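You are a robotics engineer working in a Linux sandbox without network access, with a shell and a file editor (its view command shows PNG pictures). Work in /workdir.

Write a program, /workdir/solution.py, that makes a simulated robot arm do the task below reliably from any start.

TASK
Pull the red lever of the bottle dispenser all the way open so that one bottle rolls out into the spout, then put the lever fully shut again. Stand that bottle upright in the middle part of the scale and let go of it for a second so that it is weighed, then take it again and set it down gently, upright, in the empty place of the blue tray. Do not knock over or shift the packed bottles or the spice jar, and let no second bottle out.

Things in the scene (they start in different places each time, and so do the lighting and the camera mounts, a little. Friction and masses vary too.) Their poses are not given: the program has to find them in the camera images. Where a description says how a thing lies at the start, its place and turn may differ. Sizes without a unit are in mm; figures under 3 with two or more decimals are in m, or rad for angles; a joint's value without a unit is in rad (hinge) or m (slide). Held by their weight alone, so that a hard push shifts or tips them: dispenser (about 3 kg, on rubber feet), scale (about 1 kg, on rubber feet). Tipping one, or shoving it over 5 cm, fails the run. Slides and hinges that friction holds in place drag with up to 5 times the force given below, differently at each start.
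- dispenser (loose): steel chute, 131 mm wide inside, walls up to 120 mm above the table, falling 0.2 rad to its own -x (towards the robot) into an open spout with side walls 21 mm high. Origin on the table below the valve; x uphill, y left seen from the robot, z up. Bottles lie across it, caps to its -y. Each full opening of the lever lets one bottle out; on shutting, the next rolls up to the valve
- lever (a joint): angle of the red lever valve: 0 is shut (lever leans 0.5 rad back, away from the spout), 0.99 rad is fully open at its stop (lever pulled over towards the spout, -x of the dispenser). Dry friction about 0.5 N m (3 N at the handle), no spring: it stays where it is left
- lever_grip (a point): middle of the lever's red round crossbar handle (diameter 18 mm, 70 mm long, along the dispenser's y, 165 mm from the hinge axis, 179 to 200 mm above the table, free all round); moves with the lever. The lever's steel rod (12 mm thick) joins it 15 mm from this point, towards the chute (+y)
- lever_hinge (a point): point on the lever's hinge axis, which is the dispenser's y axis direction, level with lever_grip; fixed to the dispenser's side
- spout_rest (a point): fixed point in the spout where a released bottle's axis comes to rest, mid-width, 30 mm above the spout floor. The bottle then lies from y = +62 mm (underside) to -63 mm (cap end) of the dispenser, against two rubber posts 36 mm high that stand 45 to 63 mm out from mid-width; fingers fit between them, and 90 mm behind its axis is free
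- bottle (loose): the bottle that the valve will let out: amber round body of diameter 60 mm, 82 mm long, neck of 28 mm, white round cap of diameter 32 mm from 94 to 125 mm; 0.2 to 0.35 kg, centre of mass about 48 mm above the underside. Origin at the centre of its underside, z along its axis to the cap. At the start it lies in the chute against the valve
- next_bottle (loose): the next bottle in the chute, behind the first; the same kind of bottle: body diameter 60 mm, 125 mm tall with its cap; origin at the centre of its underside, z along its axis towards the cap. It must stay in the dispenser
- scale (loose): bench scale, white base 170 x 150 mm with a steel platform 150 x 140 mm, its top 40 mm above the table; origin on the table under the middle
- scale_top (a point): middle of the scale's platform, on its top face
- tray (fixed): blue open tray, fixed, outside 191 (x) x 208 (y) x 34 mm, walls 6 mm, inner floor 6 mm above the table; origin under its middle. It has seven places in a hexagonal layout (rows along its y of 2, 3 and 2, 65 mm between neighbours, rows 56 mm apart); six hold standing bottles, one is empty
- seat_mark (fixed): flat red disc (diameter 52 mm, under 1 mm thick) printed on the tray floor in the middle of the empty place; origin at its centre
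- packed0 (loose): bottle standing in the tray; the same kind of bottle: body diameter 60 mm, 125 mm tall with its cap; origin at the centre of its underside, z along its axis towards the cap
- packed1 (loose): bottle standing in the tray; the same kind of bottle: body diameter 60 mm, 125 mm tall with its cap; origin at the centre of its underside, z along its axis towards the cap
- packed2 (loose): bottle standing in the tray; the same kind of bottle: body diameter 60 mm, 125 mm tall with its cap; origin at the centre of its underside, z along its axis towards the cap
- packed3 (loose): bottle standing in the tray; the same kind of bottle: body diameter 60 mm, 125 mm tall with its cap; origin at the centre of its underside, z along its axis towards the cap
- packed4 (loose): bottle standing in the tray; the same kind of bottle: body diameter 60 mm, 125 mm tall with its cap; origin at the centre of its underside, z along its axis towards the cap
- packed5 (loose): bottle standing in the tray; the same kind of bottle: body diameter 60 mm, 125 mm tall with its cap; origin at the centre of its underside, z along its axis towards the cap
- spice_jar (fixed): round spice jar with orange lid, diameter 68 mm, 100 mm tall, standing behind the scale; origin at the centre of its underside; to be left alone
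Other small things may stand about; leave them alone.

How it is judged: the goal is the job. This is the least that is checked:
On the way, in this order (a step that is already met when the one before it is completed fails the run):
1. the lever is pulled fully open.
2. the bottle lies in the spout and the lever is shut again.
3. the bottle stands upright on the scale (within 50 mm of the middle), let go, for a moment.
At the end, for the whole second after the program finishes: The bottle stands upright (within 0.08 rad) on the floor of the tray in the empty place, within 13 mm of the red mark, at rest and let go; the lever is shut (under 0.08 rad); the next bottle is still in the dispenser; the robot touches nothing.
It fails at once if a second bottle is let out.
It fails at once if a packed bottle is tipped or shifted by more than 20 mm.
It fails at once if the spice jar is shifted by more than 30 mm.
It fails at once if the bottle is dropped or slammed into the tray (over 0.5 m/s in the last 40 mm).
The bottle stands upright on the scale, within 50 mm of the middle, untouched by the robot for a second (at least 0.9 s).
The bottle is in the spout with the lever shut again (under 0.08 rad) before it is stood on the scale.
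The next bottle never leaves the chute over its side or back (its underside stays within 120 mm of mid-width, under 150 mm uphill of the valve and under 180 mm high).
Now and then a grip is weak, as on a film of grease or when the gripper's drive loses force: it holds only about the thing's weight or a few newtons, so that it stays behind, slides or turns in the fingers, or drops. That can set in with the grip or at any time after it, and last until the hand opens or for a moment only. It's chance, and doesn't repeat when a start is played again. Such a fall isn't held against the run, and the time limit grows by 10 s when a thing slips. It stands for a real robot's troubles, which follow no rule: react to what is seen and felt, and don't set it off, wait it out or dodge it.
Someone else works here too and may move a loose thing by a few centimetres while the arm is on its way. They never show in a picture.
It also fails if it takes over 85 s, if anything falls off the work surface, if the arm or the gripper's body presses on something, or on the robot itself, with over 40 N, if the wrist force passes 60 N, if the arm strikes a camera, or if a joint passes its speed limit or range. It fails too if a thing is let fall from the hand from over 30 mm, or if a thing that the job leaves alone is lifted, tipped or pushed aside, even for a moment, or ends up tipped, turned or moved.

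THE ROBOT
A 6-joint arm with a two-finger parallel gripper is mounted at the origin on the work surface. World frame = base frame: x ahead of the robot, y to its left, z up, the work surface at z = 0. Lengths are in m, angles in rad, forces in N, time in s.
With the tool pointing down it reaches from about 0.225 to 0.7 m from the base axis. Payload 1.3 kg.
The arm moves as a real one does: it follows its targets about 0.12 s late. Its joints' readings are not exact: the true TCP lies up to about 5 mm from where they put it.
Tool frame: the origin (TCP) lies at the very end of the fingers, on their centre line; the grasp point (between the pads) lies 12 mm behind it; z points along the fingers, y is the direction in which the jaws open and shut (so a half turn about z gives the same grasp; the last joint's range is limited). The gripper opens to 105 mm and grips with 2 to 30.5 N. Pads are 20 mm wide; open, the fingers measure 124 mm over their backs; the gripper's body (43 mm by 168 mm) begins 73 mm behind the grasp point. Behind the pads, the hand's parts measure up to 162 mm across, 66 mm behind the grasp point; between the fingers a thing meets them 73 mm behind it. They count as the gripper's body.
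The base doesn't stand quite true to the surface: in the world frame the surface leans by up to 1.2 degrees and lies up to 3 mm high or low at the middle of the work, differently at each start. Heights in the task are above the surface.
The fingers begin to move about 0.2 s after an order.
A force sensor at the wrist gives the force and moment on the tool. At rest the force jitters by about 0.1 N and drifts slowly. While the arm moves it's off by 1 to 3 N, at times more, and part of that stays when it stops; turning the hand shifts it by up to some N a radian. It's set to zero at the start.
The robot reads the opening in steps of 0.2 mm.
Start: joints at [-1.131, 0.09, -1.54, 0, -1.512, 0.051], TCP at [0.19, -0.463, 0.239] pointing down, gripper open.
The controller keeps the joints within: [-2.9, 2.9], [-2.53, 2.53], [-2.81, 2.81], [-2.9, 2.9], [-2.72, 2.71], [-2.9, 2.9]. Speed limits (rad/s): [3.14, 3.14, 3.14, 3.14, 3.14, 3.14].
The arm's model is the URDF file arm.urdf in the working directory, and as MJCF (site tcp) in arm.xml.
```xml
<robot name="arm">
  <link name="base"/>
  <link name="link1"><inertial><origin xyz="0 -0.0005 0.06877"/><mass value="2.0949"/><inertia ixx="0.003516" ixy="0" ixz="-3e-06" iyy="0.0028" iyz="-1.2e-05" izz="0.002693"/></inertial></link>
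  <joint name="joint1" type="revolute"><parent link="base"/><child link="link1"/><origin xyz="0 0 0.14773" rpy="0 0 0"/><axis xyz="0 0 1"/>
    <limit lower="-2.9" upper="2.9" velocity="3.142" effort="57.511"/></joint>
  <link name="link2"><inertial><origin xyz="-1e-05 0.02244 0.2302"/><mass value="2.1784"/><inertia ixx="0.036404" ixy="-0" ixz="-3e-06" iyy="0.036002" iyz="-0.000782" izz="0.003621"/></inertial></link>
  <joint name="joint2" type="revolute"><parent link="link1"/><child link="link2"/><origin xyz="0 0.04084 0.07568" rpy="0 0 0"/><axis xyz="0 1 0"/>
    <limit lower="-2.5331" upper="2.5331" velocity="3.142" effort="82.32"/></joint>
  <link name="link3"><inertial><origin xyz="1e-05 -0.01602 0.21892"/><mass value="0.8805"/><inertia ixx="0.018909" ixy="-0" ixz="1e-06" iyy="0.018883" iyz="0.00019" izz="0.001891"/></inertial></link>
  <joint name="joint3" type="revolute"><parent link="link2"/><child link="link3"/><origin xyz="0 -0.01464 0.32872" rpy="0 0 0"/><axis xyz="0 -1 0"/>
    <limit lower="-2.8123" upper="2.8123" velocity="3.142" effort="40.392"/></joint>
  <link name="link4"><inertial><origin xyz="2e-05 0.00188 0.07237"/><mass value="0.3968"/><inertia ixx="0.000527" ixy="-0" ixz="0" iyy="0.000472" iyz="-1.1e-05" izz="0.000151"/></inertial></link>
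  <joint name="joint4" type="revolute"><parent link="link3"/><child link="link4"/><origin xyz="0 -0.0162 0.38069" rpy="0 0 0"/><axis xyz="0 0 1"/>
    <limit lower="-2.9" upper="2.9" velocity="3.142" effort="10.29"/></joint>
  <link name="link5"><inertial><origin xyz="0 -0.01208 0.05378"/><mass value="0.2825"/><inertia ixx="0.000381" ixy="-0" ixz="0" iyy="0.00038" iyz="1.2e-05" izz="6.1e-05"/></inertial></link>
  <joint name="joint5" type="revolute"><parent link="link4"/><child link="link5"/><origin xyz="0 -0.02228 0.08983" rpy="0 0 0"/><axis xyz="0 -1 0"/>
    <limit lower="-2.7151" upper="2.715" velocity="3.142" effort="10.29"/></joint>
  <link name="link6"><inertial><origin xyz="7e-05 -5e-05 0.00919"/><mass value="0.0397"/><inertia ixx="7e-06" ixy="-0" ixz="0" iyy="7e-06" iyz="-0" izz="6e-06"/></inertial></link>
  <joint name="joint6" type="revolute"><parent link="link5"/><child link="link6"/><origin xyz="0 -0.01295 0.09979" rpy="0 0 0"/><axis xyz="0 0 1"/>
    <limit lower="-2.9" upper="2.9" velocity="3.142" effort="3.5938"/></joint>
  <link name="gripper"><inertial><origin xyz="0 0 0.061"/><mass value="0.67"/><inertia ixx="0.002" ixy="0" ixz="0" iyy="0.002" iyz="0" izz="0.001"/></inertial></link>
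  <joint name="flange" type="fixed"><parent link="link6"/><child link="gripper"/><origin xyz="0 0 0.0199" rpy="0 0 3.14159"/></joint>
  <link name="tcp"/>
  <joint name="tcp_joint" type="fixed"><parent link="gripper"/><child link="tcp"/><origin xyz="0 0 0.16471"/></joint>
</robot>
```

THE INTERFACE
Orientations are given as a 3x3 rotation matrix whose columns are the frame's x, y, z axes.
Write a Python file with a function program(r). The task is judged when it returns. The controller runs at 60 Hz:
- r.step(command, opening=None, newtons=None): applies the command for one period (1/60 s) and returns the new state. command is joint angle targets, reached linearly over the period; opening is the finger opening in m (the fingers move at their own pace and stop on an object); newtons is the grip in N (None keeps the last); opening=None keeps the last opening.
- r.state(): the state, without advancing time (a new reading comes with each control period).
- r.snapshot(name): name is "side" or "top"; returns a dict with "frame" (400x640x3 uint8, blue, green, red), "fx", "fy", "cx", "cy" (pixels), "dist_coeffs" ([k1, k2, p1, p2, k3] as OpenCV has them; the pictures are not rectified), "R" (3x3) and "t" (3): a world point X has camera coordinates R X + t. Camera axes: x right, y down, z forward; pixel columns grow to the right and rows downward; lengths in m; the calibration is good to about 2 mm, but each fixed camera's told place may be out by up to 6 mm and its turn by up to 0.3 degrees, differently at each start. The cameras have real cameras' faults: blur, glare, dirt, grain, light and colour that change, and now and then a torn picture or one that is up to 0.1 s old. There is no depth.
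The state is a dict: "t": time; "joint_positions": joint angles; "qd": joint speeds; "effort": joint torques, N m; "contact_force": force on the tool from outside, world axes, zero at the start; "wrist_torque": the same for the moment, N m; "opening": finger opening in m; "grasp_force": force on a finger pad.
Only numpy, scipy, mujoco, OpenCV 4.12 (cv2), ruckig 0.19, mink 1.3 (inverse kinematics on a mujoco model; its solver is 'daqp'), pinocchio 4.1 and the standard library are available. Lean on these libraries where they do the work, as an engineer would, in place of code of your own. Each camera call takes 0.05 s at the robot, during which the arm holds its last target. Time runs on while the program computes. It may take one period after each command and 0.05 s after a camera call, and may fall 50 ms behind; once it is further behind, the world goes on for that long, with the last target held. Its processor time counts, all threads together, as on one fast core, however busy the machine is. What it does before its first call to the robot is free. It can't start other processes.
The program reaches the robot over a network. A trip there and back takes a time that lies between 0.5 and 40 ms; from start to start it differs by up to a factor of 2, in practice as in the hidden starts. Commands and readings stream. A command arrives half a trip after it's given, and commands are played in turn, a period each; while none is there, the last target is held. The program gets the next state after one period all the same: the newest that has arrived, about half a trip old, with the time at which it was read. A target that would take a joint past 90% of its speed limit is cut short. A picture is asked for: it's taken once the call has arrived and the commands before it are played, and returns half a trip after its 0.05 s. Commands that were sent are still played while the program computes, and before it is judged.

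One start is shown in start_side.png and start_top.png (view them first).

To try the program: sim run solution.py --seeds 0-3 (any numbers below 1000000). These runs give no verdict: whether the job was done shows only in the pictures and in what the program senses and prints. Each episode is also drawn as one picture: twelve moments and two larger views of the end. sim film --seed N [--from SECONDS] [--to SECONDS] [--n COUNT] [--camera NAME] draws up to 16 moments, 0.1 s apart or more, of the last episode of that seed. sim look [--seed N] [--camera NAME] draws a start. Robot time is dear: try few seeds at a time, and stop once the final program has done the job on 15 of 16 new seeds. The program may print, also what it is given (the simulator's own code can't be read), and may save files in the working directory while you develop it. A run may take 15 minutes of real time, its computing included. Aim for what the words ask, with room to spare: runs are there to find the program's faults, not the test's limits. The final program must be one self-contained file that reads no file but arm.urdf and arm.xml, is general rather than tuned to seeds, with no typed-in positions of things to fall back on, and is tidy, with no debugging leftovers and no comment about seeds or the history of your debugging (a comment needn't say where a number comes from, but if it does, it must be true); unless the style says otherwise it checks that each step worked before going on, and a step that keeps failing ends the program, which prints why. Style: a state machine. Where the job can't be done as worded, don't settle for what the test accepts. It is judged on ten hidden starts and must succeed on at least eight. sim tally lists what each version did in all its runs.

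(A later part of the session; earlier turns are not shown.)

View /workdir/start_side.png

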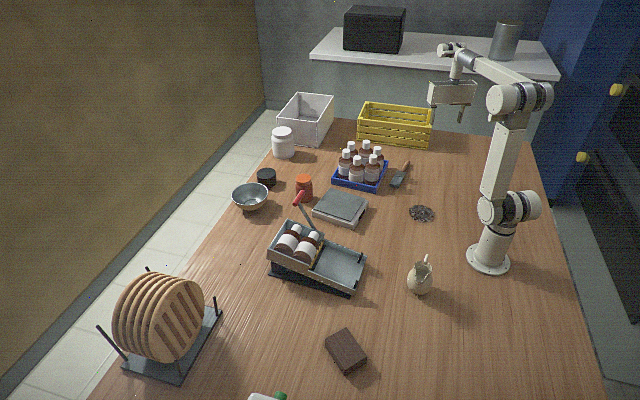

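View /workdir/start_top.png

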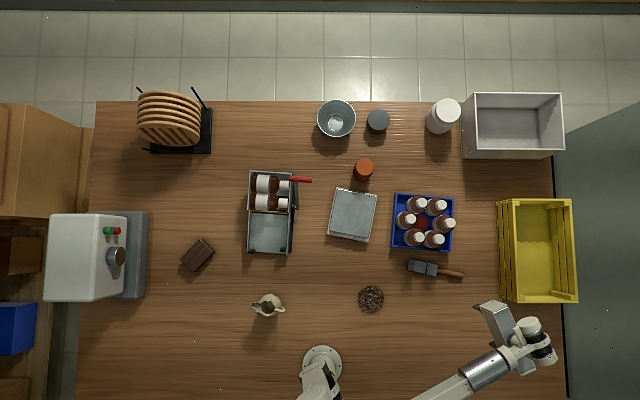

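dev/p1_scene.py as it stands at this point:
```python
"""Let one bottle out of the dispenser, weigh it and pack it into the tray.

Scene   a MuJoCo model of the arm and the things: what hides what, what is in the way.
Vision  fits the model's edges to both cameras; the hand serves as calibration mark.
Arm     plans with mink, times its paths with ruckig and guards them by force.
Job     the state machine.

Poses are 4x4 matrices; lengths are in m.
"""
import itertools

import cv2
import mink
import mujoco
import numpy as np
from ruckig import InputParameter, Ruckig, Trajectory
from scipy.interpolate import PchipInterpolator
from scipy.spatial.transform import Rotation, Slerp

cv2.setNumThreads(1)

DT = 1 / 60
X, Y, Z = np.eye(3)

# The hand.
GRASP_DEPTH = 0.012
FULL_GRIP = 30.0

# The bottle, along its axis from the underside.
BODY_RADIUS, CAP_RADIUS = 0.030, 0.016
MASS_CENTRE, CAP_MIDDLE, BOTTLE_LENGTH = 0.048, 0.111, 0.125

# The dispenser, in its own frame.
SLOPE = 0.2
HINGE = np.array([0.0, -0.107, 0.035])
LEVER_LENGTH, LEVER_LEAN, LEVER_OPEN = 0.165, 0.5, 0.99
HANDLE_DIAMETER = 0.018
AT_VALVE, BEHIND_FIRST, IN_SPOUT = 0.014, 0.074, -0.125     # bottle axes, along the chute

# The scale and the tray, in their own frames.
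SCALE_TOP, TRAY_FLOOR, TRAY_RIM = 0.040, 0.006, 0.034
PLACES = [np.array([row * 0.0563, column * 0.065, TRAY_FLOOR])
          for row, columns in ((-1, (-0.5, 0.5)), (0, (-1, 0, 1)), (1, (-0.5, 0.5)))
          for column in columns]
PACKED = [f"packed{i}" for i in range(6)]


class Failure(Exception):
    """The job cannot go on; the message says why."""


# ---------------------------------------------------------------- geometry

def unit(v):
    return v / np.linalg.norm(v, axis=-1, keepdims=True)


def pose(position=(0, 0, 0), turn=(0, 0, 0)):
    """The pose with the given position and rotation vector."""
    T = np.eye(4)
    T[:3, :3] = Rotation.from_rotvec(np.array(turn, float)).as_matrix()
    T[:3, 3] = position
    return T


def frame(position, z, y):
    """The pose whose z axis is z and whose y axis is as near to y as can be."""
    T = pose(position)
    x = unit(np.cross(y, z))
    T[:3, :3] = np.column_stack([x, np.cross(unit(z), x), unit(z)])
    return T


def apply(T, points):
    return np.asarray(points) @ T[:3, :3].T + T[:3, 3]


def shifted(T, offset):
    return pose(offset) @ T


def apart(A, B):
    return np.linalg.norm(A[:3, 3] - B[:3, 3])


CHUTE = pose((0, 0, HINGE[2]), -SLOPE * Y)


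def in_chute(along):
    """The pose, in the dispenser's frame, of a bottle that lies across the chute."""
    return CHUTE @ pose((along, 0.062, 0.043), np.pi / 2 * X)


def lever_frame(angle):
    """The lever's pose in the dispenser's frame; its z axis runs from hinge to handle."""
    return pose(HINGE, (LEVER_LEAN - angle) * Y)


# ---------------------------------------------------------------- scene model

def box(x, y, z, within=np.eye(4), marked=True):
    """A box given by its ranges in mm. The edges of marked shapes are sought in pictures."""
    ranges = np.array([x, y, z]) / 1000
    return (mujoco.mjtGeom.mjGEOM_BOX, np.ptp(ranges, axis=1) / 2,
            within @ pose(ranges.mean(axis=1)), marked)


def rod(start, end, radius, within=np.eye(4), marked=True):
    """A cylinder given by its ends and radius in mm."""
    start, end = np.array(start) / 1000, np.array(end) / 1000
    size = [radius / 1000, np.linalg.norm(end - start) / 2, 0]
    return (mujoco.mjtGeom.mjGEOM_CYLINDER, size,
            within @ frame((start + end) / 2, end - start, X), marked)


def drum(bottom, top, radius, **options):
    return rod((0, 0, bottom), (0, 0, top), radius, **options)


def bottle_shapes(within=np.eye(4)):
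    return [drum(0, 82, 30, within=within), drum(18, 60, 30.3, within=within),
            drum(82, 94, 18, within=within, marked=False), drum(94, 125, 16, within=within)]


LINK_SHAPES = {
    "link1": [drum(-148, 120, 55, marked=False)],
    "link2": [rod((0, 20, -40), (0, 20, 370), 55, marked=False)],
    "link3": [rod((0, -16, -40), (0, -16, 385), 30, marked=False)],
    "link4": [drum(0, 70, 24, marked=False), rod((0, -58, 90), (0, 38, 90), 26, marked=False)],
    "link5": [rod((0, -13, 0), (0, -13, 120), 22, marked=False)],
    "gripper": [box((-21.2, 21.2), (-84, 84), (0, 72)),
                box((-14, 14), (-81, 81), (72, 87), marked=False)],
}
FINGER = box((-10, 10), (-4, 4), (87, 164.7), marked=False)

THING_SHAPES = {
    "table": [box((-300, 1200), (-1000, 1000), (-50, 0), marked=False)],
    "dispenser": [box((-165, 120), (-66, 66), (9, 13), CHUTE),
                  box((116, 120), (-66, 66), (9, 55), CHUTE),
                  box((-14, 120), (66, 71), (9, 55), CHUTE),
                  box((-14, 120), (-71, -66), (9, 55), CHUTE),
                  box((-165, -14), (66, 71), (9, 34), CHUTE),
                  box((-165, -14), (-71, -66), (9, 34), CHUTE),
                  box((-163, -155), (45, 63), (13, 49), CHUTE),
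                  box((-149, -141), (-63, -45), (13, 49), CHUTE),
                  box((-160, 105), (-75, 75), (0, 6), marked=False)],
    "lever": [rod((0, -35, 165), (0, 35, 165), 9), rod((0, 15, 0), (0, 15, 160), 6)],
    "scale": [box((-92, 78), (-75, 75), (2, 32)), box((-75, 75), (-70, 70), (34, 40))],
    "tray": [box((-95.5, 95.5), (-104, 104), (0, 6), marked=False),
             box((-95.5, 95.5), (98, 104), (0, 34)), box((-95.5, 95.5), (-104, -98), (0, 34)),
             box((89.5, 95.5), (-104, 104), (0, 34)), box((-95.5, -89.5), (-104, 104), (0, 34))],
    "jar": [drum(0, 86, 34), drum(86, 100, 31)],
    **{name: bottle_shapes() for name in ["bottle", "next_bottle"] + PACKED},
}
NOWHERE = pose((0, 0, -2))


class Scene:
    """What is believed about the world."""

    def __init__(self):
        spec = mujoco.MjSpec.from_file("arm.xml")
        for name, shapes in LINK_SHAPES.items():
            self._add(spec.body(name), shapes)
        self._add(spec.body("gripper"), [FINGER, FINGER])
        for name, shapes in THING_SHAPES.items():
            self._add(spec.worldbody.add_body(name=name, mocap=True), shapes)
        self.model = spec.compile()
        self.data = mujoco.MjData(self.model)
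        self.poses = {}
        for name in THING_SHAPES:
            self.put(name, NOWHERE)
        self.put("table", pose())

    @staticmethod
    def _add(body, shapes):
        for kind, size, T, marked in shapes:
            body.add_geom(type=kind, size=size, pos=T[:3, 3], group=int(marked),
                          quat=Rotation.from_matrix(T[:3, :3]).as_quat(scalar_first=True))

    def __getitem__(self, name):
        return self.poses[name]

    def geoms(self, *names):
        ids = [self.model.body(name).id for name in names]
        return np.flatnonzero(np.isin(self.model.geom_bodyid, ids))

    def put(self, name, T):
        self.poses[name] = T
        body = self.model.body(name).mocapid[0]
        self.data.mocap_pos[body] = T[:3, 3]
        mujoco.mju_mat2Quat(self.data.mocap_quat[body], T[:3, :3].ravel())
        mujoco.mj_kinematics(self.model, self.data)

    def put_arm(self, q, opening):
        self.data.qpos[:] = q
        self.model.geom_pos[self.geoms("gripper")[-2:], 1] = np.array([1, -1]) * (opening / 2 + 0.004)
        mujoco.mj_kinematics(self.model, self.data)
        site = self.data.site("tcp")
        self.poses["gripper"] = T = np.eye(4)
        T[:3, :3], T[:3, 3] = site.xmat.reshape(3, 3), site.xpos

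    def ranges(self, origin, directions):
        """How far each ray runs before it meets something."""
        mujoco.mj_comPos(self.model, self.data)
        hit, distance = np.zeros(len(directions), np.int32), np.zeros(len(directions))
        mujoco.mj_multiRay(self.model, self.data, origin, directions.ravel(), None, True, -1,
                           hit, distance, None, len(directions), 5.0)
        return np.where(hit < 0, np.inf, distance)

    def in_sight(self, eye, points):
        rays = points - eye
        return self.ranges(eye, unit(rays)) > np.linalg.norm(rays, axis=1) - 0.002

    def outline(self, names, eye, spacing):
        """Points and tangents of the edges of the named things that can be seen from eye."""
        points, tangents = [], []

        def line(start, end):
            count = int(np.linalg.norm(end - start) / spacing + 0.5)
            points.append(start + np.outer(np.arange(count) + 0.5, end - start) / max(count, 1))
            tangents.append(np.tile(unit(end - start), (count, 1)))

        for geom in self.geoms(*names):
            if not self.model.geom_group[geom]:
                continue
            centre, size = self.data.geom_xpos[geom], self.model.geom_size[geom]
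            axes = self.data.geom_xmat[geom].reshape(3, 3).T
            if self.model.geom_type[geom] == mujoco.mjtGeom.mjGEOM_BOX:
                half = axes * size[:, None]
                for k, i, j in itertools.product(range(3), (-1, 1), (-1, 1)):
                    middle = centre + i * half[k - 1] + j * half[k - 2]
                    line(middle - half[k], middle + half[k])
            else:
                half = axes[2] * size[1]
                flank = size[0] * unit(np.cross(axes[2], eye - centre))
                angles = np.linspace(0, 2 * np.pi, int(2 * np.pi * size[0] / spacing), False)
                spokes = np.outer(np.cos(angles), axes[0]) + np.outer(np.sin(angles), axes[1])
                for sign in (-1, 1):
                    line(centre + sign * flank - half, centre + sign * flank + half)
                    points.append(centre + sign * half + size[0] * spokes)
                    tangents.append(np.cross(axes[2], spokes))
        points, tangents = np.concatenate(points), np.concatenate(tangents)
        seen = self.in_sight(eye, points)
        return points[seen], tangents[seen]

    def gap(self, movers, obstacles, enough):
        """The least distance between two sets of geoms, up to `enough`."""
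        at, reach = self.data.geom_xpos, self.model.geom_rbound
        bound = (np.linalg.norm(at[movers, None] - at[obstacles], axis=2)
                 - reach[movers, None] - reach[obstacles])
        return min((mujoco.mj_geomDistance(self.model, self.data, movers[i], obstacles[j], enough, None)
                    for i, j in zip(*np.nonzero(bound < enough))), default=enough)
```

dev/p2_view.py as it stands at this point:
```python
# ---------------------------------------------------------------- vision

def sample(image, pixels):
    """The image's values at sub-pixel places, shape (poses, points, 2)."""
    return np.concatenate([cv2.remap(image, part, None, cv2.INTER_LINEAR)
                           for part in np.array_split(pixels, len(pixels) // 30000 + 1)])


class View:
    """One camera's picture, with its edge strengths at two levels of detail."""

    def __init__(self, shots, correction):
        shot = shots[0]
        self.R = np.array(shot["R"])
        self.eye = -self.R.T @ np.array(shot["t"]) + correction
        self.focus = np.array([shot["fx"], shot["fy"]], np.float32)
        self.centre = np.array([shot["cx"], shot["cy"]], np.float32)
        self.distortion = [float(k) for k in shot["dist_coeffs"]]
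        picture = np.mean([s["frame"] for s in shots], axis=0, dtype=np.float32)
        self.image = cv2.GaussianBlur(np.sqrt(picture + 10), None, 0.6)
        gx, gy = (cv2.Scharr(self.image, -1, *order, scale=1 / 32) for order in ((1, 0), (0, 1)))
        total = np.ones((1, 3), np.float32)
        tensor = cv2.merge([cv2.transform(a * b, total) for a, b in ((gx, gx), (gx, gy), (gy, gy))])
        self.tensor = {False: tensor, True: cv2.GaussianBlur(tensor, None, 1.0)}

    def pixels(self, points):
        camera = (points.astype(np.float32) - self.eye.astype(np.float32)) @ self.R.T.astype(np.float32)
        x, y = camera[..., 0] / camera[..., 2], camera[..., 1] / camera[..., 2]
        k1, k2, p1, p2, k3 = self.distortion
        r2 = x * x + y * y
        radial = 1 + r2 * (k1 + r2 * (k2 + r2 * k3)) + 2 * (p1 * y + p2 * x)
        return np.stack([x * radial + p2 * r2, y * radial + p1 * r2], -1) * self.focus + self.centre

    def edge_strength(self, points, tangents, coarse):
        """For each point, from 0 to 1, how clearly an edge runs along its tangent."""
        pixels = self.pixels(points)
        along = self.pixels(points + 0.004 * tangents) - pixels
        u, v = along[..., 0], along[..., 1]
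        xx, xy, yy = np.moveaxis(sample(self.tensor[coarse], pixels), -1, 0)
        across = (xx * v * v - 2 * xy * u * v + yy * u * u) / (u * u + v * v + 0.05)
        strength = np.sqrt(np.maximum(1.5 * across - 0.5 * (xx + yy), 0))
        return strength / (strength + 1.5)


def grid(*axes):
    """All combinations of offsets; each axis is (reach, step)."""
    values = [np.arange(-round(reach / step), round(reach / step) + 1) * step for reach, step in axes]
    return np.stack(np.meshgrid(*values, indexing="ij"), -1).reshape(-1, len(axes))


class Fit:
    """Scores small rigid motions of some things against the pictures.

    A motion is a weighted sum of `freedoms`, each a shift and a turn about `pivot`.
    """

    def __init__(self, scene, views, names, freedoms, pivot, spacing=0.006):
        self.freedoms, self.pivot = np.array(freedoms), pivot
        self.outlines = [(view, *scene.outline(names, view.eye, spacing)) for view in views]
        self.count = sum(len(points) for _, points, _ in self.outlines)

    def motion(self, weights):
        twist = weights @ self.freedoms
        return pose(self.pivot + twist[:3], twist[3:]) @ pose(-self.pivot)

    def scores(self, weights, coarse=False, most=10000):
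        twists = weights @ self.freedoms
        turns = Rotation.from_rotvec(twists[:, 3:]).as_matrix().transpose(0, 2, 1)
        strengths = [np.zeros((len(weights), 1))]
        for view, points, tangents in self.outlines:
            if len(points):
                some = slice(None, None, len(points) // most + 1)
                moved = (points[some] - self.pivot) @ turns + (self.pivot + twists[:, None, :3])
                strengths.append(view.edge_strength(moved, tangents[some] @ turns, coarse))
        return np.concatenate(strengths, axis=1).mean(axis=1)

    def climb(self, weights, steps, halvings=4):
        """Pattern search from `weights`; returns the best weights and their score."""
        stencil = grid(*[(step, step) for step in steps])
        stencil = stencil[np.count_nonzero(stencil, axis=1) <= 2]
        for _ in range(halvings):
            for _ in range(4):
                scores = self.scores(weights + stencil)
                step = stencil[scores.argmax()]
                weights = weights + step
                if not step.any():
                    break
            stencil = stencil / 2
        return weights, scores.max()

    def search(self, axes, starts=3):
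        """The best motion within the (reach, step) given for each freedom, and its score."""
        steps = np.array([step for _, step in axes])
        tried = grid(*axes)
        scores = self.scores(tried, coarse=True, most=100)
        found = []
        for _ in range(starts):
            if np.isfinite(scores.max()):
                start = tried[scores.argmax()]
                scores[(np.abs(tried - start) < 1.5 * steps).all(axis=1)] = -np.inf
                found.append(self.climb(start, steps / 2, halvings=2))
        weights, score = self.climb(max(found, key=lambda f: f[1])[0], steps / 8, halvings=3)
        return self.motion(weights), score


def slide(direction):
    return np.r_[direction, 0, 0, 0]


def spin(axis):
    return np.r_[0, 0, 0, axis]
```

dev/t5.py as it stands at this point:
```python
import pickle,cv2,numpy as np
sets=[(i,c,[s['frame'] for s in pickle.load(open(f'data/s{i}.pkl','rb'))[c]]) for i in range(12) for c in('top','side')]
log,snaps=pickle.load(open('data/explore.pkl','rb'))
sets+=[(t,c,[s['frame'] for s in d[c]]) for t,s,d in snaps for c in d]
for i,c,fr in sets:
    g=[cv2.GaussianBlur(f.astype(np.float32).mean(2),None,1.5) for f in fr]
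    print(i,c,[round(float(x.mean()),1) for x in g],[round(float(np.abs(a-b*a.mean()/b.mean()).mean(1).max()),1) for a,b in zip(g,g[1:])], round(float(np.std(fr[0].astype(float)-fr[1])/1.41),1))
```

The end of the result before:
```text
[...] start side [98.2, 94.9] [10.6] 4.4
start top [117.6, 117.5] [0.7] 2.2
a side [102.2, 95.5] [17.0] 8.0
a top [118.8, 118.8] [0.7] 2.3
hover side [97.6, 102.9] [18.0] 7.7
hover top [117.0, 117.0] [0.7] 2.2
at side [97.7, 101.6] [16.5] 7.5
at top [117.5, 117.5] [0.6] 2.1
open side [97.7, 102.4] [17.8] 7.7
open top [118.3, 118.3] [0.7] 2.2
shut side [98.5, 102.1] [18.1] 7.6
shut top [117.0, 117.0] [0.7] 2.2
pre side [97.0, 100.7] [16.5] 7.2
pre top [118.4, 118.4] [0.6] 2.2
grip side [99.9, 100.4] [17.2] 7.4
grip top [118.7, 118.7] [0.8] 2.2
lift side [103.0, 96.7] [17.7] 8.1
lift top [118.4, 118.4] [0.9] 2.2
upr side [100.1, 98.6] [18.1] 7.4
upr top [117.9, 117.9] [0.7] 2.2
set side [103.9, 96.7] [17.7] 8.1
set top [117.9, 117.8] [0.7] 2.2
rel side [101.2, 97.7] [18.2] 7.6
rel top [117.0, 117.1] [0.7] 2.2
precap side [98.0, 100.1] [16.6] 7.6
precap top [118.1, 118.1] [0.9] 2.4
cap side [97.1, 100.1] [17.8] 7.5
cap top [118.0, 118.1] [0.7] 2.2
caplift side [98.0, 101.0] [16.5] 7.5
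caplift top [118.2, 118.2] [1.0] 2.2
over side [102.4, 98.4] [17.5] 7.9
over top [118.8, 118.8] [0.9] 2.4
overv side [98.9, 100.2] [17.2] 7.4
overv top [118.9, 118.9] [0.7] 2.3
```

```bash
cd /workdir; python3 - <<'E'
import pickle,cv2,numpy as np
d=pickle.load(open('data/s11.pkl','rb'));e=pickle.load(open('data/s8.pkl','rb'));f=pickle.load(open('data/s4.pkl','rb'))
cv2.imwrite('z1.png',np.vstack([np.hstack([s['frame'] for s in x[:3]]) for x in (d['top'],d['side'],e['top'],f['top'])]))
E
```

View /workdir/z1.png

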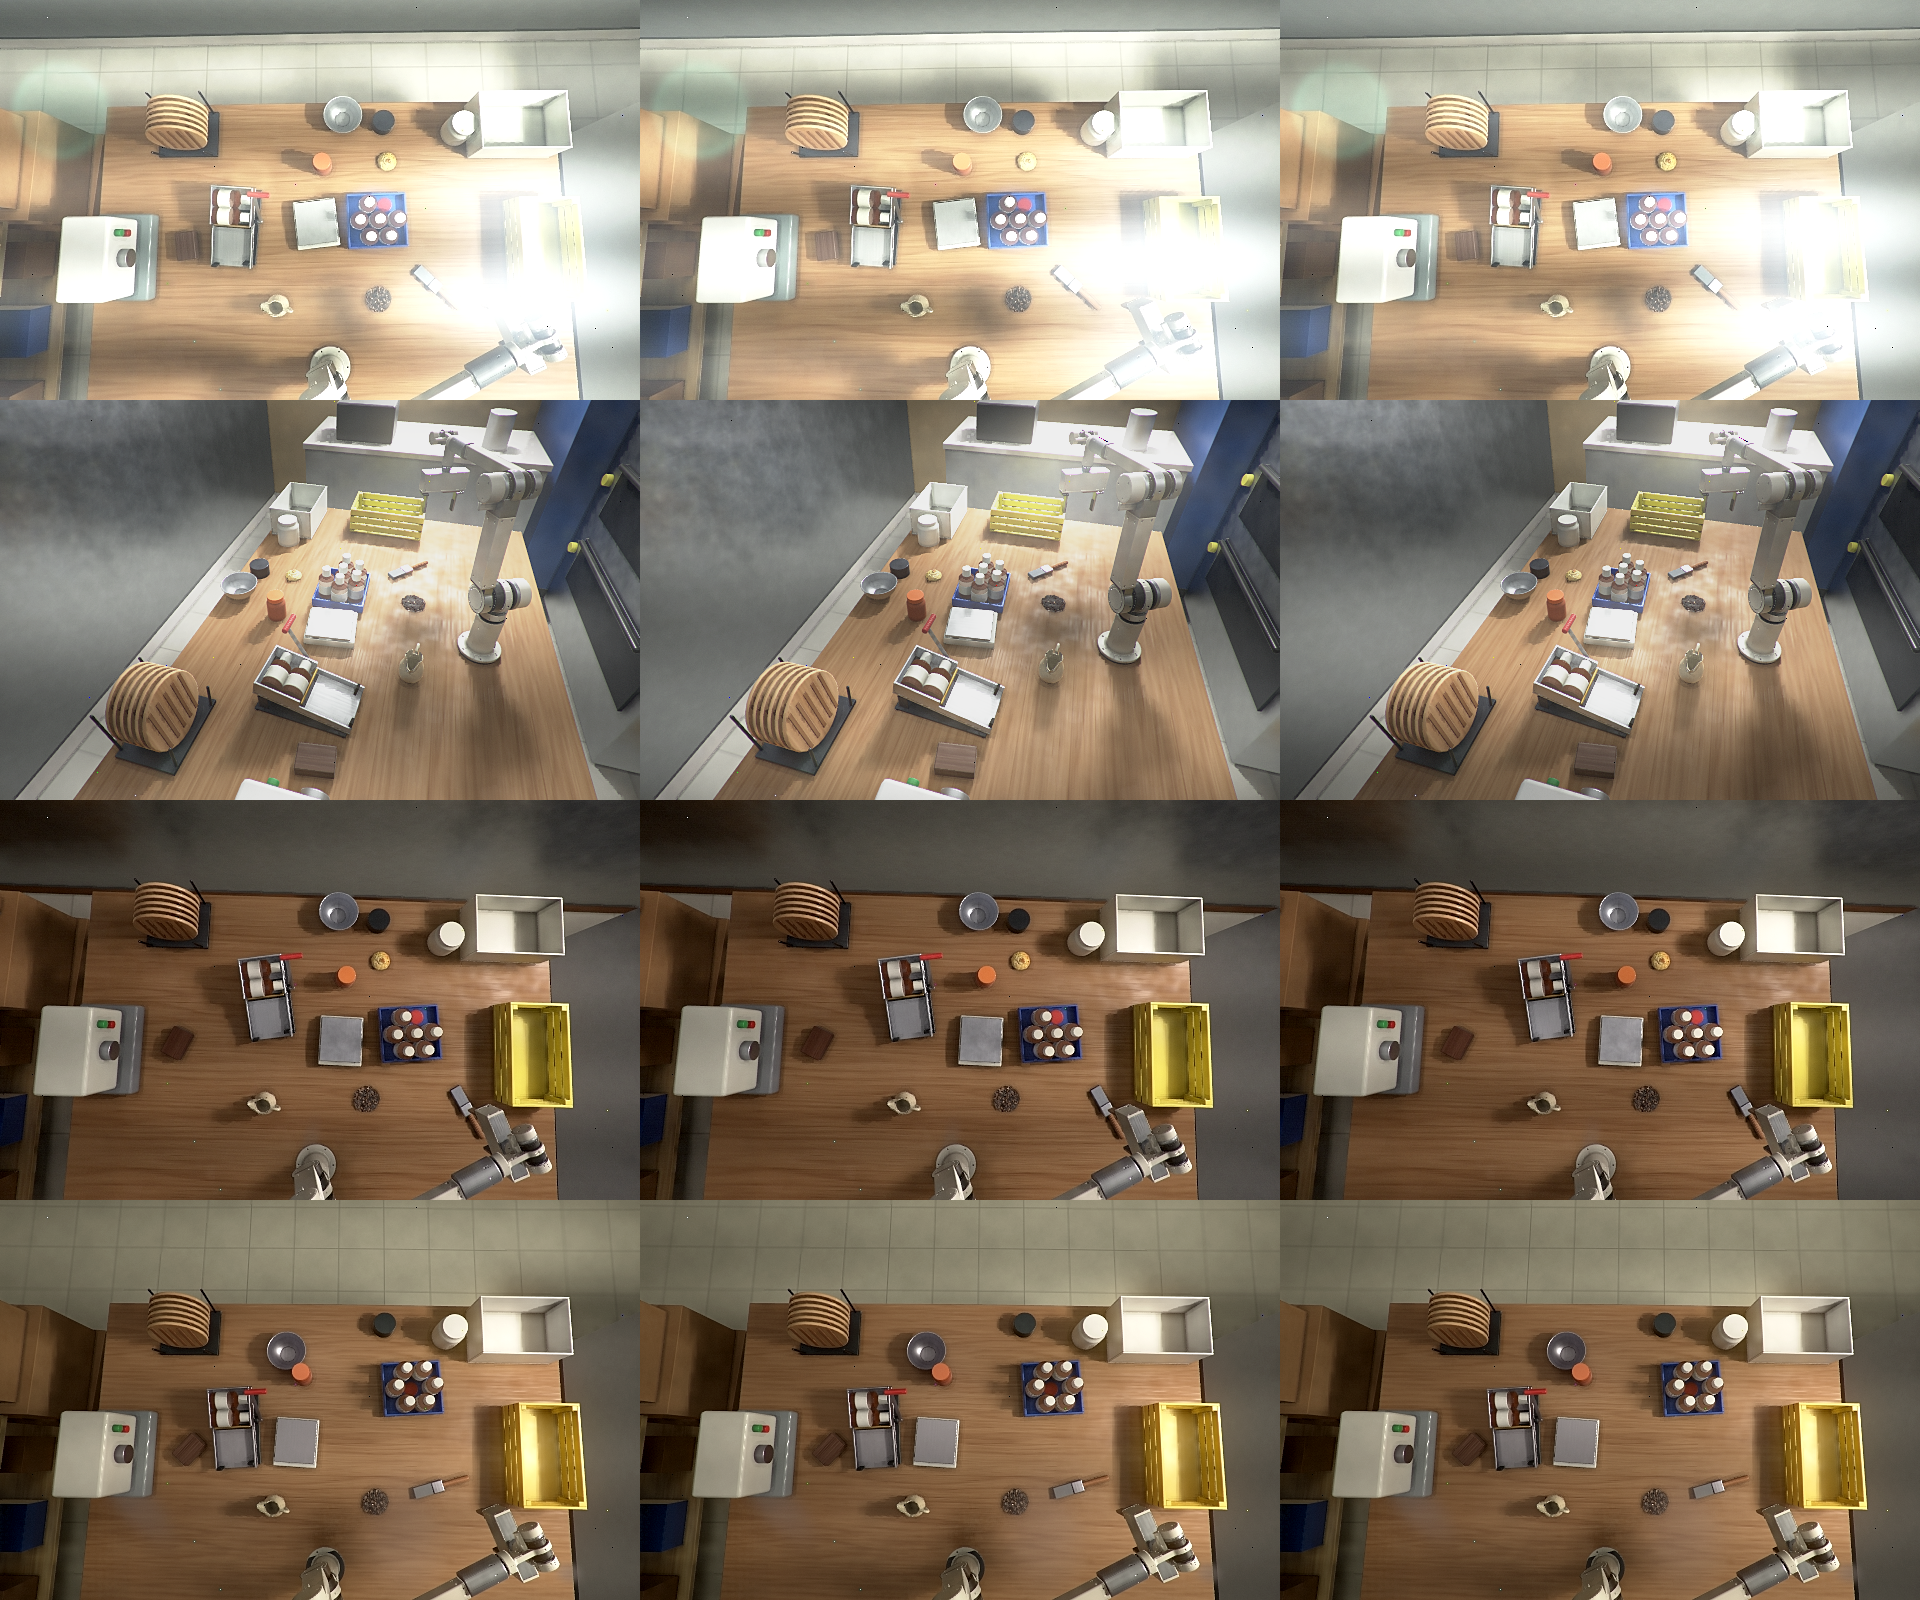

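```bash
cd /workdir; cat > solution.py <<'E'
"""Let one bottle out of the dispenser, weigh it and pack it into the tray.

Scene   a MuJoCo model of the arm and the things: what hides what, what is in the way.
Eyes    fit that model to both cameras' pictures; the hand serves as calibration mark.
Arm     plans with mink, times its paths with ruckig and guards them by force.
Job     the state machine.

Poses are 4x4 matrices. Lengths are in m, but for the tables of shapes, which are in mm.
"""
import collections
import itertools

import cv2
import mink
import mujoco
import numpy as np
from ruckig import InputParameter, Ruckig, Trajectory
from scipy.interpolate import PchipInterpolator
from scipy.spatial.transform import Rotation, Slerp

cv2.setNumThreads(1)

DT = 1 / 60
X, Y, Z = np.eye(3)

# The hand.
GRASP_DEPTH = 0.012
FULL_GRIP = 30.0

# The bottle; heights run along its axis from the underside.
BODY_RADIUS, CAP_RADIUS, BOTTLE_LENGTH = 0.030, 0.016, 0.125
BODY_HOLD = 0.054       # a little above the centre of mass, so that it hangs the right way up
CAP_HOLD = 0.111

# The dispenser, in its own frame.
SLOPE = 0.2
HINGE = np.array([0.0, -0.107, 0.035])
LEVER_LENGTH, LEVER_LEAN, LEVER_OPEN = 0.165, 0.5, 0.99
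HANDLE_RADIUS = 0.009
AT_VALVE, BEHIND_FIRST, IN_SPOUT = 0.018, 0.077, -0.123     # bottle axes, along the chute

# The scale and the tray, in their own frames.
SCALE_TOP, TRAY_FLOOR, TRAY_RIM = 0.040, 0.006, 0.034
PLACES = [np.array([row * 0.0563, column * 0.065, TRAY_FLOOR])
          for row, columns in ((-1, (-0.5, 0.5)), (0, (-1, 0, 1)), (1, (-0.5, 0.5)))
          for column in columns]
PACKED = [f"packed{i}" for i in range(6)]


class Failure(Exception):
    """The job cannot go on; the message says why."""


# ---------------------------------------------------------------- geometry

def unit(v):
    return v / np.linalg.norm(v, axis=-1, keepdims=True)


def pose(position=(0, 0, 0), turn=(0, 0, 0)):
    """The pose with the given position and rotation vector."""
    T = np.eye(4)
    T[:3, :3] = Rotation.from_rotvec(np.array(turn, float)).as_matrix()
    T[:3, 3] = position
    return T


def frame(position, z, y):
    """The pose whose z axis is z and whose y axis is as near to y as can be."""
    T = pose(position)
    x = unit(np.cross(y, z))
    T[:3, :3] = np.column_stack([x, np.cross(unit(z), x), unit(z)])
    return T


def apply(T, points):
    return np.asarray(points) @ T[:3, :3].T + T[:3, 3]


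def within(A, B):
    """Pose B in the frame of pose A."""
    return np.linalg.solve(A, B)


def raised(T, height):
    return pose(height * Z) @ T


def backed_off(T, distance):
    return T @ pose(-distance * Z)


def displacement(A, B):
    """How far a bottle's underside or cap lies from one pose to the other."""
    ends = [0 * Z, BOTTLE_LENGTH * Z]
    return np.linalg.norm(apply(A, ends) - apply(B, ends), axis=1).max()


def is_upright(T):
    return T[2, 2] > np.cos(0.12)


CHUTE = pose((0, 0, HINGE[2]), -SLOPE * Y)


def in_chute(along):
    """The pose, in the dispenser's frame, of a bottle that lies across the chute."""
    return CHUTE @ pose((along, 0.062, 0.043), np.pi / 2 * X)


def lever_frame(angle):
    """The lever's pose in the dispenser's frame; its z axis runs from hinge to handle."""
    return pose(HINGE, (LEVER_LEAN - angle) * Y)


# ---------------------------------------------------------------- the scene model

def box(x, y, z, base=np.eye(4), marked=True):
    """A box given by its ranges. The edges of marked shapes are sought in the pictures."""
    ranges = np.array([x, y, z]) / 1000
    return (mujoco.mjtGeom.mjGEOM_BOX, np.ptp(ranges, axis=1) / 2,
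            base @ pose(ranges.mean(axis=1)), marked)


def rod(start, end, radius, marked=True):
    """A cylinder given by its ends and its radius."""
    start, end = np.array(start) / 1000, np.array(end) / 1000
    return (mujoco.mjtGeom.mjGEOM_CYLINDER, [radius / 1000, np.linalg.norm(end - start) / 2, 0],
            frame((start + end) / 2, end - start, X), marked)


def drum(bottom, top, radius, marked=True):
    return rod((0, 0, bottom), (0, 0, top), radius, marked)


LINK_SHAPES = {
    "link1": [drum(-148, 120, 55, marked=False)],
    "link2": [rod((0, 20, -40), (0, 20, 370), 55, marked=False)],
    "link3": [rod((0, -16, -40), (0, -16, 385), 30, marked=False)],
    "link4": [drum(0, 70, 24, marked=False), rod((0, -58, 90), (0, 38, 90), 26, marked=False)],
    "link5": [rod((0, -13, 0), (0, -13, 120), 22, marked=False)],
    "gripper": [box((-21.2, 21.2), (-84, 84), (0, 72)),
                box((-20, 20), (-81, 81), (72, 80), marked=False),
                box((-10, 10), (-81, 81), (80, 87), marked=False)],
}
FINGER = box((-10, 10), (-4.5, 4.5), (87, 164.7), marked=False)
BOTTLE_SHAPES = [drum(0, 81, 30), drum(20, 61, 30.3), drum(81, 95, 18, marked=False), drum(95, 125, 16)]
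THING_SHAPES = {
    "table": [box((-300, 1200), (-1000, 1000), (-50, 0), marked=False)],
    "dispenser": [box((-164, 120), (-66, 66), (9, 13), CHUTE),
                  box((116, 120), (-66, 66), (9, 57), CHUTE),
                  box((-12, 120), (66, 71), (9, 57), CHUTE),
                  box((-12, 120), (-71, -66), (9, 57), CHUTE),
                  box((-164, -12), (66, 71), (9, 34), CHUTE),
                  box((-164, -12), (-71, -66), (9, 34), CHUTE),
                  box((-161, -153), (45, 63), (13, 49), CHUTE),
                  box((-147, -139), (-63, -45), (13, 49), CHUTE),
                  box((-160, 105), (-75, 75), (0, 6), marked=False)],
    "lever": [rod((0, -35, 165), (0, 35, 165), 9), rod((0, 15, 0), (0, 15, 160), 6)],
    "scale": [box((-90, 80), (-75, 75), (2, 32)), box((-75, 75), (-70, 70), (34, 40))],
    "tray": [box((-95.5, 95.5), (-104, 104), (0, 6), marked=False),
             box((-95.5, 95.5), (98, 104), (0, 34)), box((-95.5, 95.5), (-104, -98), (0, 34)),
             box((89.5, 95.5), (-104, 104), (0, 34)), box((-95.5, -89.5), (-104, 104), (0, 34))],
    "jar": [drum(0, 86, 34), drum(86, 100, 31)],
    **{name: BOTTLE_SHAPES for name in ["bottle", "next_bottle"] + PACKED},
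}
NOWHERE = pose((0, 0, -2))


def bottle_skin():
    """Points on a bottle, their normals, and their tones: 1 for white and -1 for amber."""
    rings = [  # height, radius, elevation of the normal, tone
        (0, 18, -90, -1), (10, 30, 0, -1), (31, 30.5, 0, 1), (50, 30.5, 0, 1), (71, 30, 0, -1),
        (86, 24, 50, -1), (103, 16, 0, 1), (117, 16, 0, 1), (125, 8, 90, 1)]
    angles = np.linspace(0, 2 * np.pi, 11, endpoint=False)
    spokes = np.outer(np.cos(angles), X) + np.outer(np.sin(angles), Y)
    points = [(height * Z + radius * spokes) / 1000 for height, radius, _, _ in rings]
    normals = [np.sin(up) * Z + np.cos(up) * spokes for up in np.radians([ring[2] for ring in rings])]
    return np.concatenate(points), np.concatenate(normals), np.repeat([r[3] for r in rings], len(angles))


SKIN_POINTS, SKIN_NORMALS, SKIN_TONES = bottle_skin()


class Scene:
    """What is believed about the world."""

    THINGS, ARM = 0, 1      # MuJoCo geom groups

    def __init__(self):
        spec = mujoco.MjSpec.from_file("arm.xml")
        for name, shapes in LINK_SHAPES.items():
            self._add(spec.body(name), shapes, self.ARM)
        self._add(spec.body("gripper"), [FINGER, FINGER], self.ARM)
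        for name, shapes in THING_SHAPES.items():
            self._add(spec.worldbody.add_body(name=name, mocap=True), shapes, self.THINGS)
        self.model = spec.compile()
        self.data = mujoco.MjData(self.model)
        self.fingers = self.geoms("gripper")[-2:]
        self.poses = {}
        for name in THING_SHAPES:
            self.put(name, NOWHERE)

    @staticmethod
    def _add(body, shapes, group):
        for kind, size, T, marked in shapes:
            body.add_geom(type=kind, size=size, pos=T[:3, 3], group=group, priority=int(marked),
                          quat=Rotation.from_matrix(T[:3, :3]).as_quat(scalar_first=True))

    def __getitem__(self, name):
        return self.poses[name]

    def geoms(self, *names):
        return np.flatnonzero(np.isin(self.model.geom_bodyid, [self.model.body(n).id for n in names]))

    def put(self, name, T):
        self.poses[name] = T
        body = self.model.body(name).mocapid[0]
        self.data.mocap_pos[body] = T[:3, 3]
        mujoco.mju_mat2Quat(self.data.mocap_quat[body], T[:3, :3].ravel())
        mujoco.mj_kinematics(self.model, self.data)

    def move(self, names, motion):
        for name in names:
            self.put(name, motion @ self[name])

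    def put_arm(self, q, opening, grip=None):
        """`grip` is the pose of the bottle in the tool's frame, if it is held."""
        self.data.qpos[:] = q
        self.model.geom_pos[self.fingers, 1] = np.array([1, -1]) * (opening / 2 + FINGER[1][1])
        mujoco.mj_kinematics(self.model, self.data)
        site = self.data.site("tcp")
        self.poses["gripper"] = tool = np.eye(4)
        tool[:3, :3], tool[:3, 3] = site.xmat.reshape(3, 3), site.xpos
        if grip is not None:
            self.put("bottle", tool @ grip)

    def _ranges(self, origin, directions, groups):
        """How far each ray runs before it meets something."""
        mujoco.mj_comPos(self.model, self.data)
        hit, distance = np.zeros(len(directions), np.int32), np.zeros(len(directions))
        mujoco.mj_multiRay(self.model, self.data, origin, directions.ravel(),
                           np.isin(range(6), groups).astype(np.uint8), True, -1,
                           hit, distance, None, len(directions), 10.0)
        return np.where(hit < 0, np.inf, distance)

    def in_sight(self, eye, points):
        rays = points - eye
        return (self._ranges(eye, unit(rays), [self.THINGS, self.ARM])
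                > np.linalg.norm(rays, axis=1) - 0.002)

    def bare(self, points):
        """Whether nothing stands on each of the points."""
        sky = points.mean(axis=0) + 5 * Z
        rays = points - sky
        return self._ranges(sky, unit(rays), [self.THINGS]) > np.linalg.norm(rays, axis=1) - 0.02

    def outline(self, names, eye, spacing=0.005):
        """Points and tangents of the named things' edges, as far as they are seen from `eye`."""
        points, tangents = [], []

        def line(start, end):
            count = round(np.linalg.norm(end - start) / spacing)
            points.append(start + np.outer(np.arange(count) + 0.5, end - start) / max(count, 1))
            tangents.append(np.tile(unit(end - start), (count, 1)))

        for geom in self.geoms(*names):
            if not self.model.geom_priority[geom]:
                continue
            centre, size = self.data.geom_xpos[geom], self.model.geom_size[geom]
            axes = self.data.geom_xmat[geom].reshape(3, 3).T
            if self.model.geom_type[geom] == mujoco.mjtGeom.mjGEOM_BOX:
                half = axes * size[:, None]
                for k, i, j in itertools.product(range(3), (-1, 1), (-1, 1)):
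                    middle = centre + i * half[k - 1] + j * half[k - 2]
                    line(middle - half[k], middle + half[k])
            else:
                half = axes[2] * size[1]
                flank = size[0] * unit(np.cross(axes[2], eye - centre))
                angles = np.linspace(0, 2 * np.pi, round(2 * np.pi * size[0] / spacing), endpoint=False)
                spokes = np.outer(np.cos(angles), axes[0]) + np.outer(np.sin(angles), axes[1])
                for sign in (-1, 1):
                    line(centre + sign * flank - half, centre + sign * flank + half)
                    points.append(centre + sign * half + size[0] * spokes)
                    tangents.append(np.cross(axes[2], spokes))
        points, tangents = np.concatenate(points), np.concatenate(tangents)
        seen = self.in_sight(eye, points)
        return points[seen], tangents[seen]

    def skin(self, name, eye):
        """Points and tones of a bottle's surface, as far as it faces `eye` and is seen."""
        points = apply(self[name], SKIN_POINTS)
        facing = np.sum(SKIN_NORMALS @ self[name][:3, :3].T * unit(eye - points), axis=1) > 0.45
        seen = facing & self.in_sight(eye, points)
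        return points[seen], SKIN_TONES[seen]

    def gap(self, movers, obstacles, enough):
        """The least distance between two sets of geoms, up to `enough`."""
        at, radius = self.data.geom_xpos, self.model.geom_rbound
        bound = (np.linalg.norm(at[movers, None] - at[obstacles], axis=2)
                 - radius[movers, None] - radius[obstacles])
        return min((mujoco.mj_geomDistance(self.model, self.data, movers[i], obstacles[j], enough, None)
                    for i, j in zip(*np.nonzero(bound < enough))), default=enough)


# ---------------------------------------------------------------- vision

def sample(image, pixels):
    """The image's values at sub-pixel places of shape (poses, points, 2)."""
    return np.concatenate([cv2.remap(image, part, None, cv2.INTER_LINEAR)
                           for part in np.array_split(pixels, len(pixels) // 30000 + 1)])


class View:
    """What one camera sees: the median of three shots, as edge strengths and whiteness."""

    def __init__(self, shots, correction):
        shot = shots[0]
        self.R = np.array(shot["R"])
        self.eye = -self.R.T @ np.array(shot["t"]) + correction
        self.focus = np.array([shot["fx"], shot["fy"]], np.float32)
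        self.centre = np.array([shot["cx"], shot["cy"]], np.float32)
        self.distortion = [float(k) for k in shot["dist_coeffs"]]
        a, b, c = (s["frame"] for s in shots)
        median = np.maximum(np.minimum(a, b), np.minimum(np.maximum(a, b), c))
        image = cv2.GaussianBlur(np.sqrt(median + np.float32(10)), None, 0.6)
        self.whiteness = cv2.transform(image, np.float32([[1, 1, -1]]))
        gx, gy = (cv2.Scharr(image, -1, *order, scale=1 / 32) for order in ((1, 0), (0, 1)))
        self.fine = cv2.merge([cv2.transform(product, np.float32([[1, 1, 1]]))
                               for product in (gx * gx, gx * gy, gy * gy)])
        self.coarse = cv2.GaussianBlur(self.fine, None, 1.0)

    def pixels(self, points):
        camera = np.float32(points - self.eye) @ np.float32(self.R.T)
        x, y = camera[..., 0] / camera[..., 2], camera[..., 1] / camera[..., 2]
        k1, k2, p1, p2, k3 = self.distortion
        r2 = x * x + y * y
        radial = 1 + r2 * (k1 + r2 * (k2 + r2 * k3)) + 2 * (p1 * y + p2 * x)
        return np.stack([x * radial + p2 * r2, y * radial + p1 * r2], -1) * self.focus + self.centre

    def edge_strength(self, points, tangents, coarse):
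        """For each point, from 0 to 1, how clearly an edge runs along its tangent."""
        pixels = self.pixels(points)
        u, v = np.moveaxis(self.pixels(points + 0.004 * tangents) - pixels, -1, 0)
        xx, xy, yy = np.moveaxis(sample(self.coarse if coarse else self.fine, pixels), -1, 0)
        across = (xx * v * v - 2 * xy * u * v + yy * u * u) / (u * u + v * v + 0.05)
        strength = np.sqrt(np.maximum(1.5 * across - 0.5 * (xx + yy), 0))
        return strength / (strength + 1.5)

    def tone_match(self, points, tones):
        """The correlation of the whiteness at the points with their tones, damped where it is faint."""
        white = sample(self.whiteness, self.pixels(points))
        return white @ (tones - tones.mean()) / (len(tones) * tones.std() * np.hypot(white.std(axis=1), 0.7))


def ticks(reach, step):
    return np.arange(-round(reach / step), round(reach / step) + 1) * step


def grid(*values):
    return np.stack(np.meshgrid(*values, indexing="ij"), -1).reshape(-1, len(values))


Freedom = collections.namedtuple("Freedom", "twist reach step")


def slide(direction, reach=0.0, step=0.006):
    return Freedom(np.r_[direction, 0, 0, 0], reach, step)


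def spin(axis, reach=0.0, step=0.07):
    return Freedom(np.r_[0, 0, 0, axis], reach, step)


class Fit:
    """Finds the rigid motion about `pivot` that best lays the named things on the pictures.

    The score is the mean edge strength along their outlines; for a single bottle,
    the match of its white and amber bands is added.
    """

    TONE_WEIGHT = 0.4

    def __init__(self, scene, views, names, pivot, freedoms):
        self.scene, self.pivot, self.freedoms = scene, pivot, freedoms
        self.twists = np.array([freedom.twist for freedom in freedoms])
        outlines = [(view, *scene.outline(names, view.eye)) for view in views]
        self.outlines = [outline for outline in outlines if len(outline[1]) > 20]
        self.skins = []
        if len(names) == 1 and THING_SHAPES.get(names[0]) is BOTTLE_SHAPES:
            skins = [(view, *scene.skin(names[0], view.eye)) for view in views]
            self.skins = [skin for skin in skins if min(sum(skin[2] > 0), sum(skin[2] < 0)) > 3]

    def scores(self, weights, coarse=False, most=1000):
        twists = weights @ self.twists
        turns = Rotation.from_rotvec(twists[:, 3:]).as_matrix().transpose(0, 2, 1)

        def moved(points):
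            return (points - self.pivot) @ turns + (self.pivot + twists[:, None, :3])

        def some(points):
            return np.linspace(0, len(points) - 1, min(most, len(points))).astype(int)

        edges = [view.edge_strength(moved(points[some(points)]), tangents[some(points)] @ turns, coarse)
                 for view, points, tangents in self.outlines]
        total = np.concatenate(edges, axis=1).mean(axis=1) if edges else np.zeros(len(weights))
        for view, points, tones in self.skins:
            match = view.tone_match(moved(points), tones)
            total = total + self.TONE_WEIGHT * match / len(self.skins)
        return total

    def _climb(self, weights, steps, halvings):
        """Pattern search; returns the best score and its weights."""
        stencil = grid(*[(0, -step, step) for step in steps])
        stencil = stencil[np.count_nonzero(stencil, axis=1) <= 2]
        for _ in range(halvings):
            for _ in range(4):
                scores = self.scores(weights + stencil, most=300)
                weights = weights + stencil[scores.argmax()]
                if scores.argmax() == 0:
                    break
            stencil = stencil / 2
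        return scores.max(), weights

    def search(self, starts=3, bare_at=None):
        """The best score and motion. With `bare_at`, the pivot keeps to bare spots at that height."""
        steps = np.array([freedom.step for freedom in self.freedoms])
        tried = grid(*[ticks(freedom.reach, freedom.step) for freedom in self.freedoms])
        if bare_at is not None:
            spots = self.pivot + tried @ self.twists[:, :3]
            _, first, which = np.unique(spots[:, 0] + 1j * spots[:, 1], True, True)
            tried = tried[self.scene.bare(spots[first] * (1, 1, 0) + bare_at * Z)[which]]
            if not len(tried):
                return 0.0, pose()
        if len(tried) > 600:
            tried = tried[np.argsort(-self.scores(tried, coarse=True, most=16))[:500]]
        scores = self.scores(tried, coarse=True, most=120)
        found = []
        while len(tried) and len(found) < starts:
            start = tried[scores.argmax()]
            found.append(self._climb(start, steps / 2, halvings=2))
            others = (np.abs(tried - start) > 1.5 * steps).any(axis=1)
            tried, scores = tried[others], scores[others]
        score, weights = self._climb(max(found, key=lambda f: f[0])[1], steps / 8, halvings=2)
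        twist = weights @ self.twists
        return float(score), pose(self.pivot + twist[:3], twist[3:]) @ pose(-self.pivot)


class Eyes:
    """Keeps the scene in step with the pictures."""

    CAMERAS = ("top", "side")
    SEEN = 0.25             # least score of a thing that is there
    BOTTLE_SEEN = 0.55      # the same for a single bottle
    # Middles and half sizes of the tiles that cover the table in front of the robot.
    TILES = [np.array([0.48, y, 0]) for y in (0, -0.34, 0.34)]
    TILE = (0.30, 0.17)

    def __init__(self, robot, scene):
        self.robot, self.scene = robot, scene
        self.corrections = dict.fromkeys(self.CAMERAS)
        self.views = []

    def capture(self):
        """Takes pictures, and shifts each camera so that it sees the hand where the joints put it."""
        self.views = []
        for name in self.CAMERAS:
            known = self.corrections[name] is not None
            correction = self.corrections[name] if known else np.zeros(3)
            view = View([self.robot.snapshot(name) for _ in range(3)], correction)
            freedoms = [slide(axis, 0.006 if known else 0.018, 0.003) for axis in view.R[:2]]
            fit = Fit(self.scene, [view], ["gripper"], self.scene["gripper"][:3, 3], freedoms)
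            score, motion = fit.search()
            if score > self.SEEN:
                change = -motion[:3, 3] * (0.7 if known else 1)
                view.eye += change
                self.corrections[name] = correction + change
            self.views.append(view)

    def _fit(self, names, pivot, freedoms, **options):
        return Fit(self.scene, self.views, names, pivot, freedoms).search(**options)

    def track(self, names, reach, riders=()):
        """Refits things that stand on the table together; `riders` go along unseen."""
        turn = 0.21 if reach > 0.02 else 0
        freedoms = [slide(X, reach), slide(Y, reach), slide(Z), spin(Z, turn)]
        score, motion = self._fit(names, self.scene[names[0]][:3, 3], freedoms)
        if score > self.SEEN:
            self.scene.move([*names, *riders], motion)
        return score > self.SEEN

    def locate(self, parts, turn=0.5):
        """Searches the table for a thing; `parts` holds the poses of its parts in its own frame."""
        names, found = list(parts), []
        for middle in self.TILES:
            for name in names:
                self.scene.put(name, pose(middle) @ parts[name])
            freedoms = [slide(X, self.TILE[0], 0.012), slide(Y, self.TILE[1], 0.012), spin(Z, turn, 0.1)]
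            fit = Fit(self.scene, self.views, names, middle, freedoms)
            self.scene.move(names, NOWHERE)
            score, motion = fit.search(starts=4, bare_at=0)
            found.append((score, motion @ pose(middle)))
        best = max(found, key=lambda f: f[0])[1]
        for name in names:
            self.scene.put(name, best @ parts[name])
        return self.track(names, 0.006)

    def lever_angle(self):
        dispenser = self.scene["dispenser"]
        best = []
        for angle in np.linspace(0, LEVER_OPEN, 3):
            self.scene.put("lever", dispenser @ lever_frame(angle))
            score, motion = self._fit(["lever"], apply(dispenser, HINGE), [spin(dispenser[:3, 1], 0.26, 0.02)])
            best.append((score, motion @ self.scene["lever"]))
        self.scene.put("lever", max(best, key=lambda f: f[0])[1])
        arm = within(dispenser, self.scene["lever"])[:3, 2]
        return LEVER_LEAN - np.arctan2(arm[0], arm[2])

    def empty_place(self):
        """Fills the tray's places with the packed bottles; returns the one that stays empty."""
        tray = self.scene["tray"]

        def score_without(empty):
            for name, place in zip(PACKED, PLACES[:empty] + PLACES[empty + 1:]):
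                self.scene.put(name, tray @ pose(place))
            return sum(Fit(self.scene, self.views, [name], tray[:3, 3], [slide(X)]).scores(np.zeros((1, 1)))[0]
                       for name in PACKED)

        empty = max(range(len(PLACES)), key=score_without)
        score_without(empty)
        return PLACES[empty]

    def _fit_bottle(self, name, T, pivot, usual, unusual, **options):
        """Fits a bottle near pose T; the unusual freedoms count only if they clearly fit better."""
        self.scene.put(name, T)
        score, motion = self._fit([name], pivot, usual, **options)
        if unusual:
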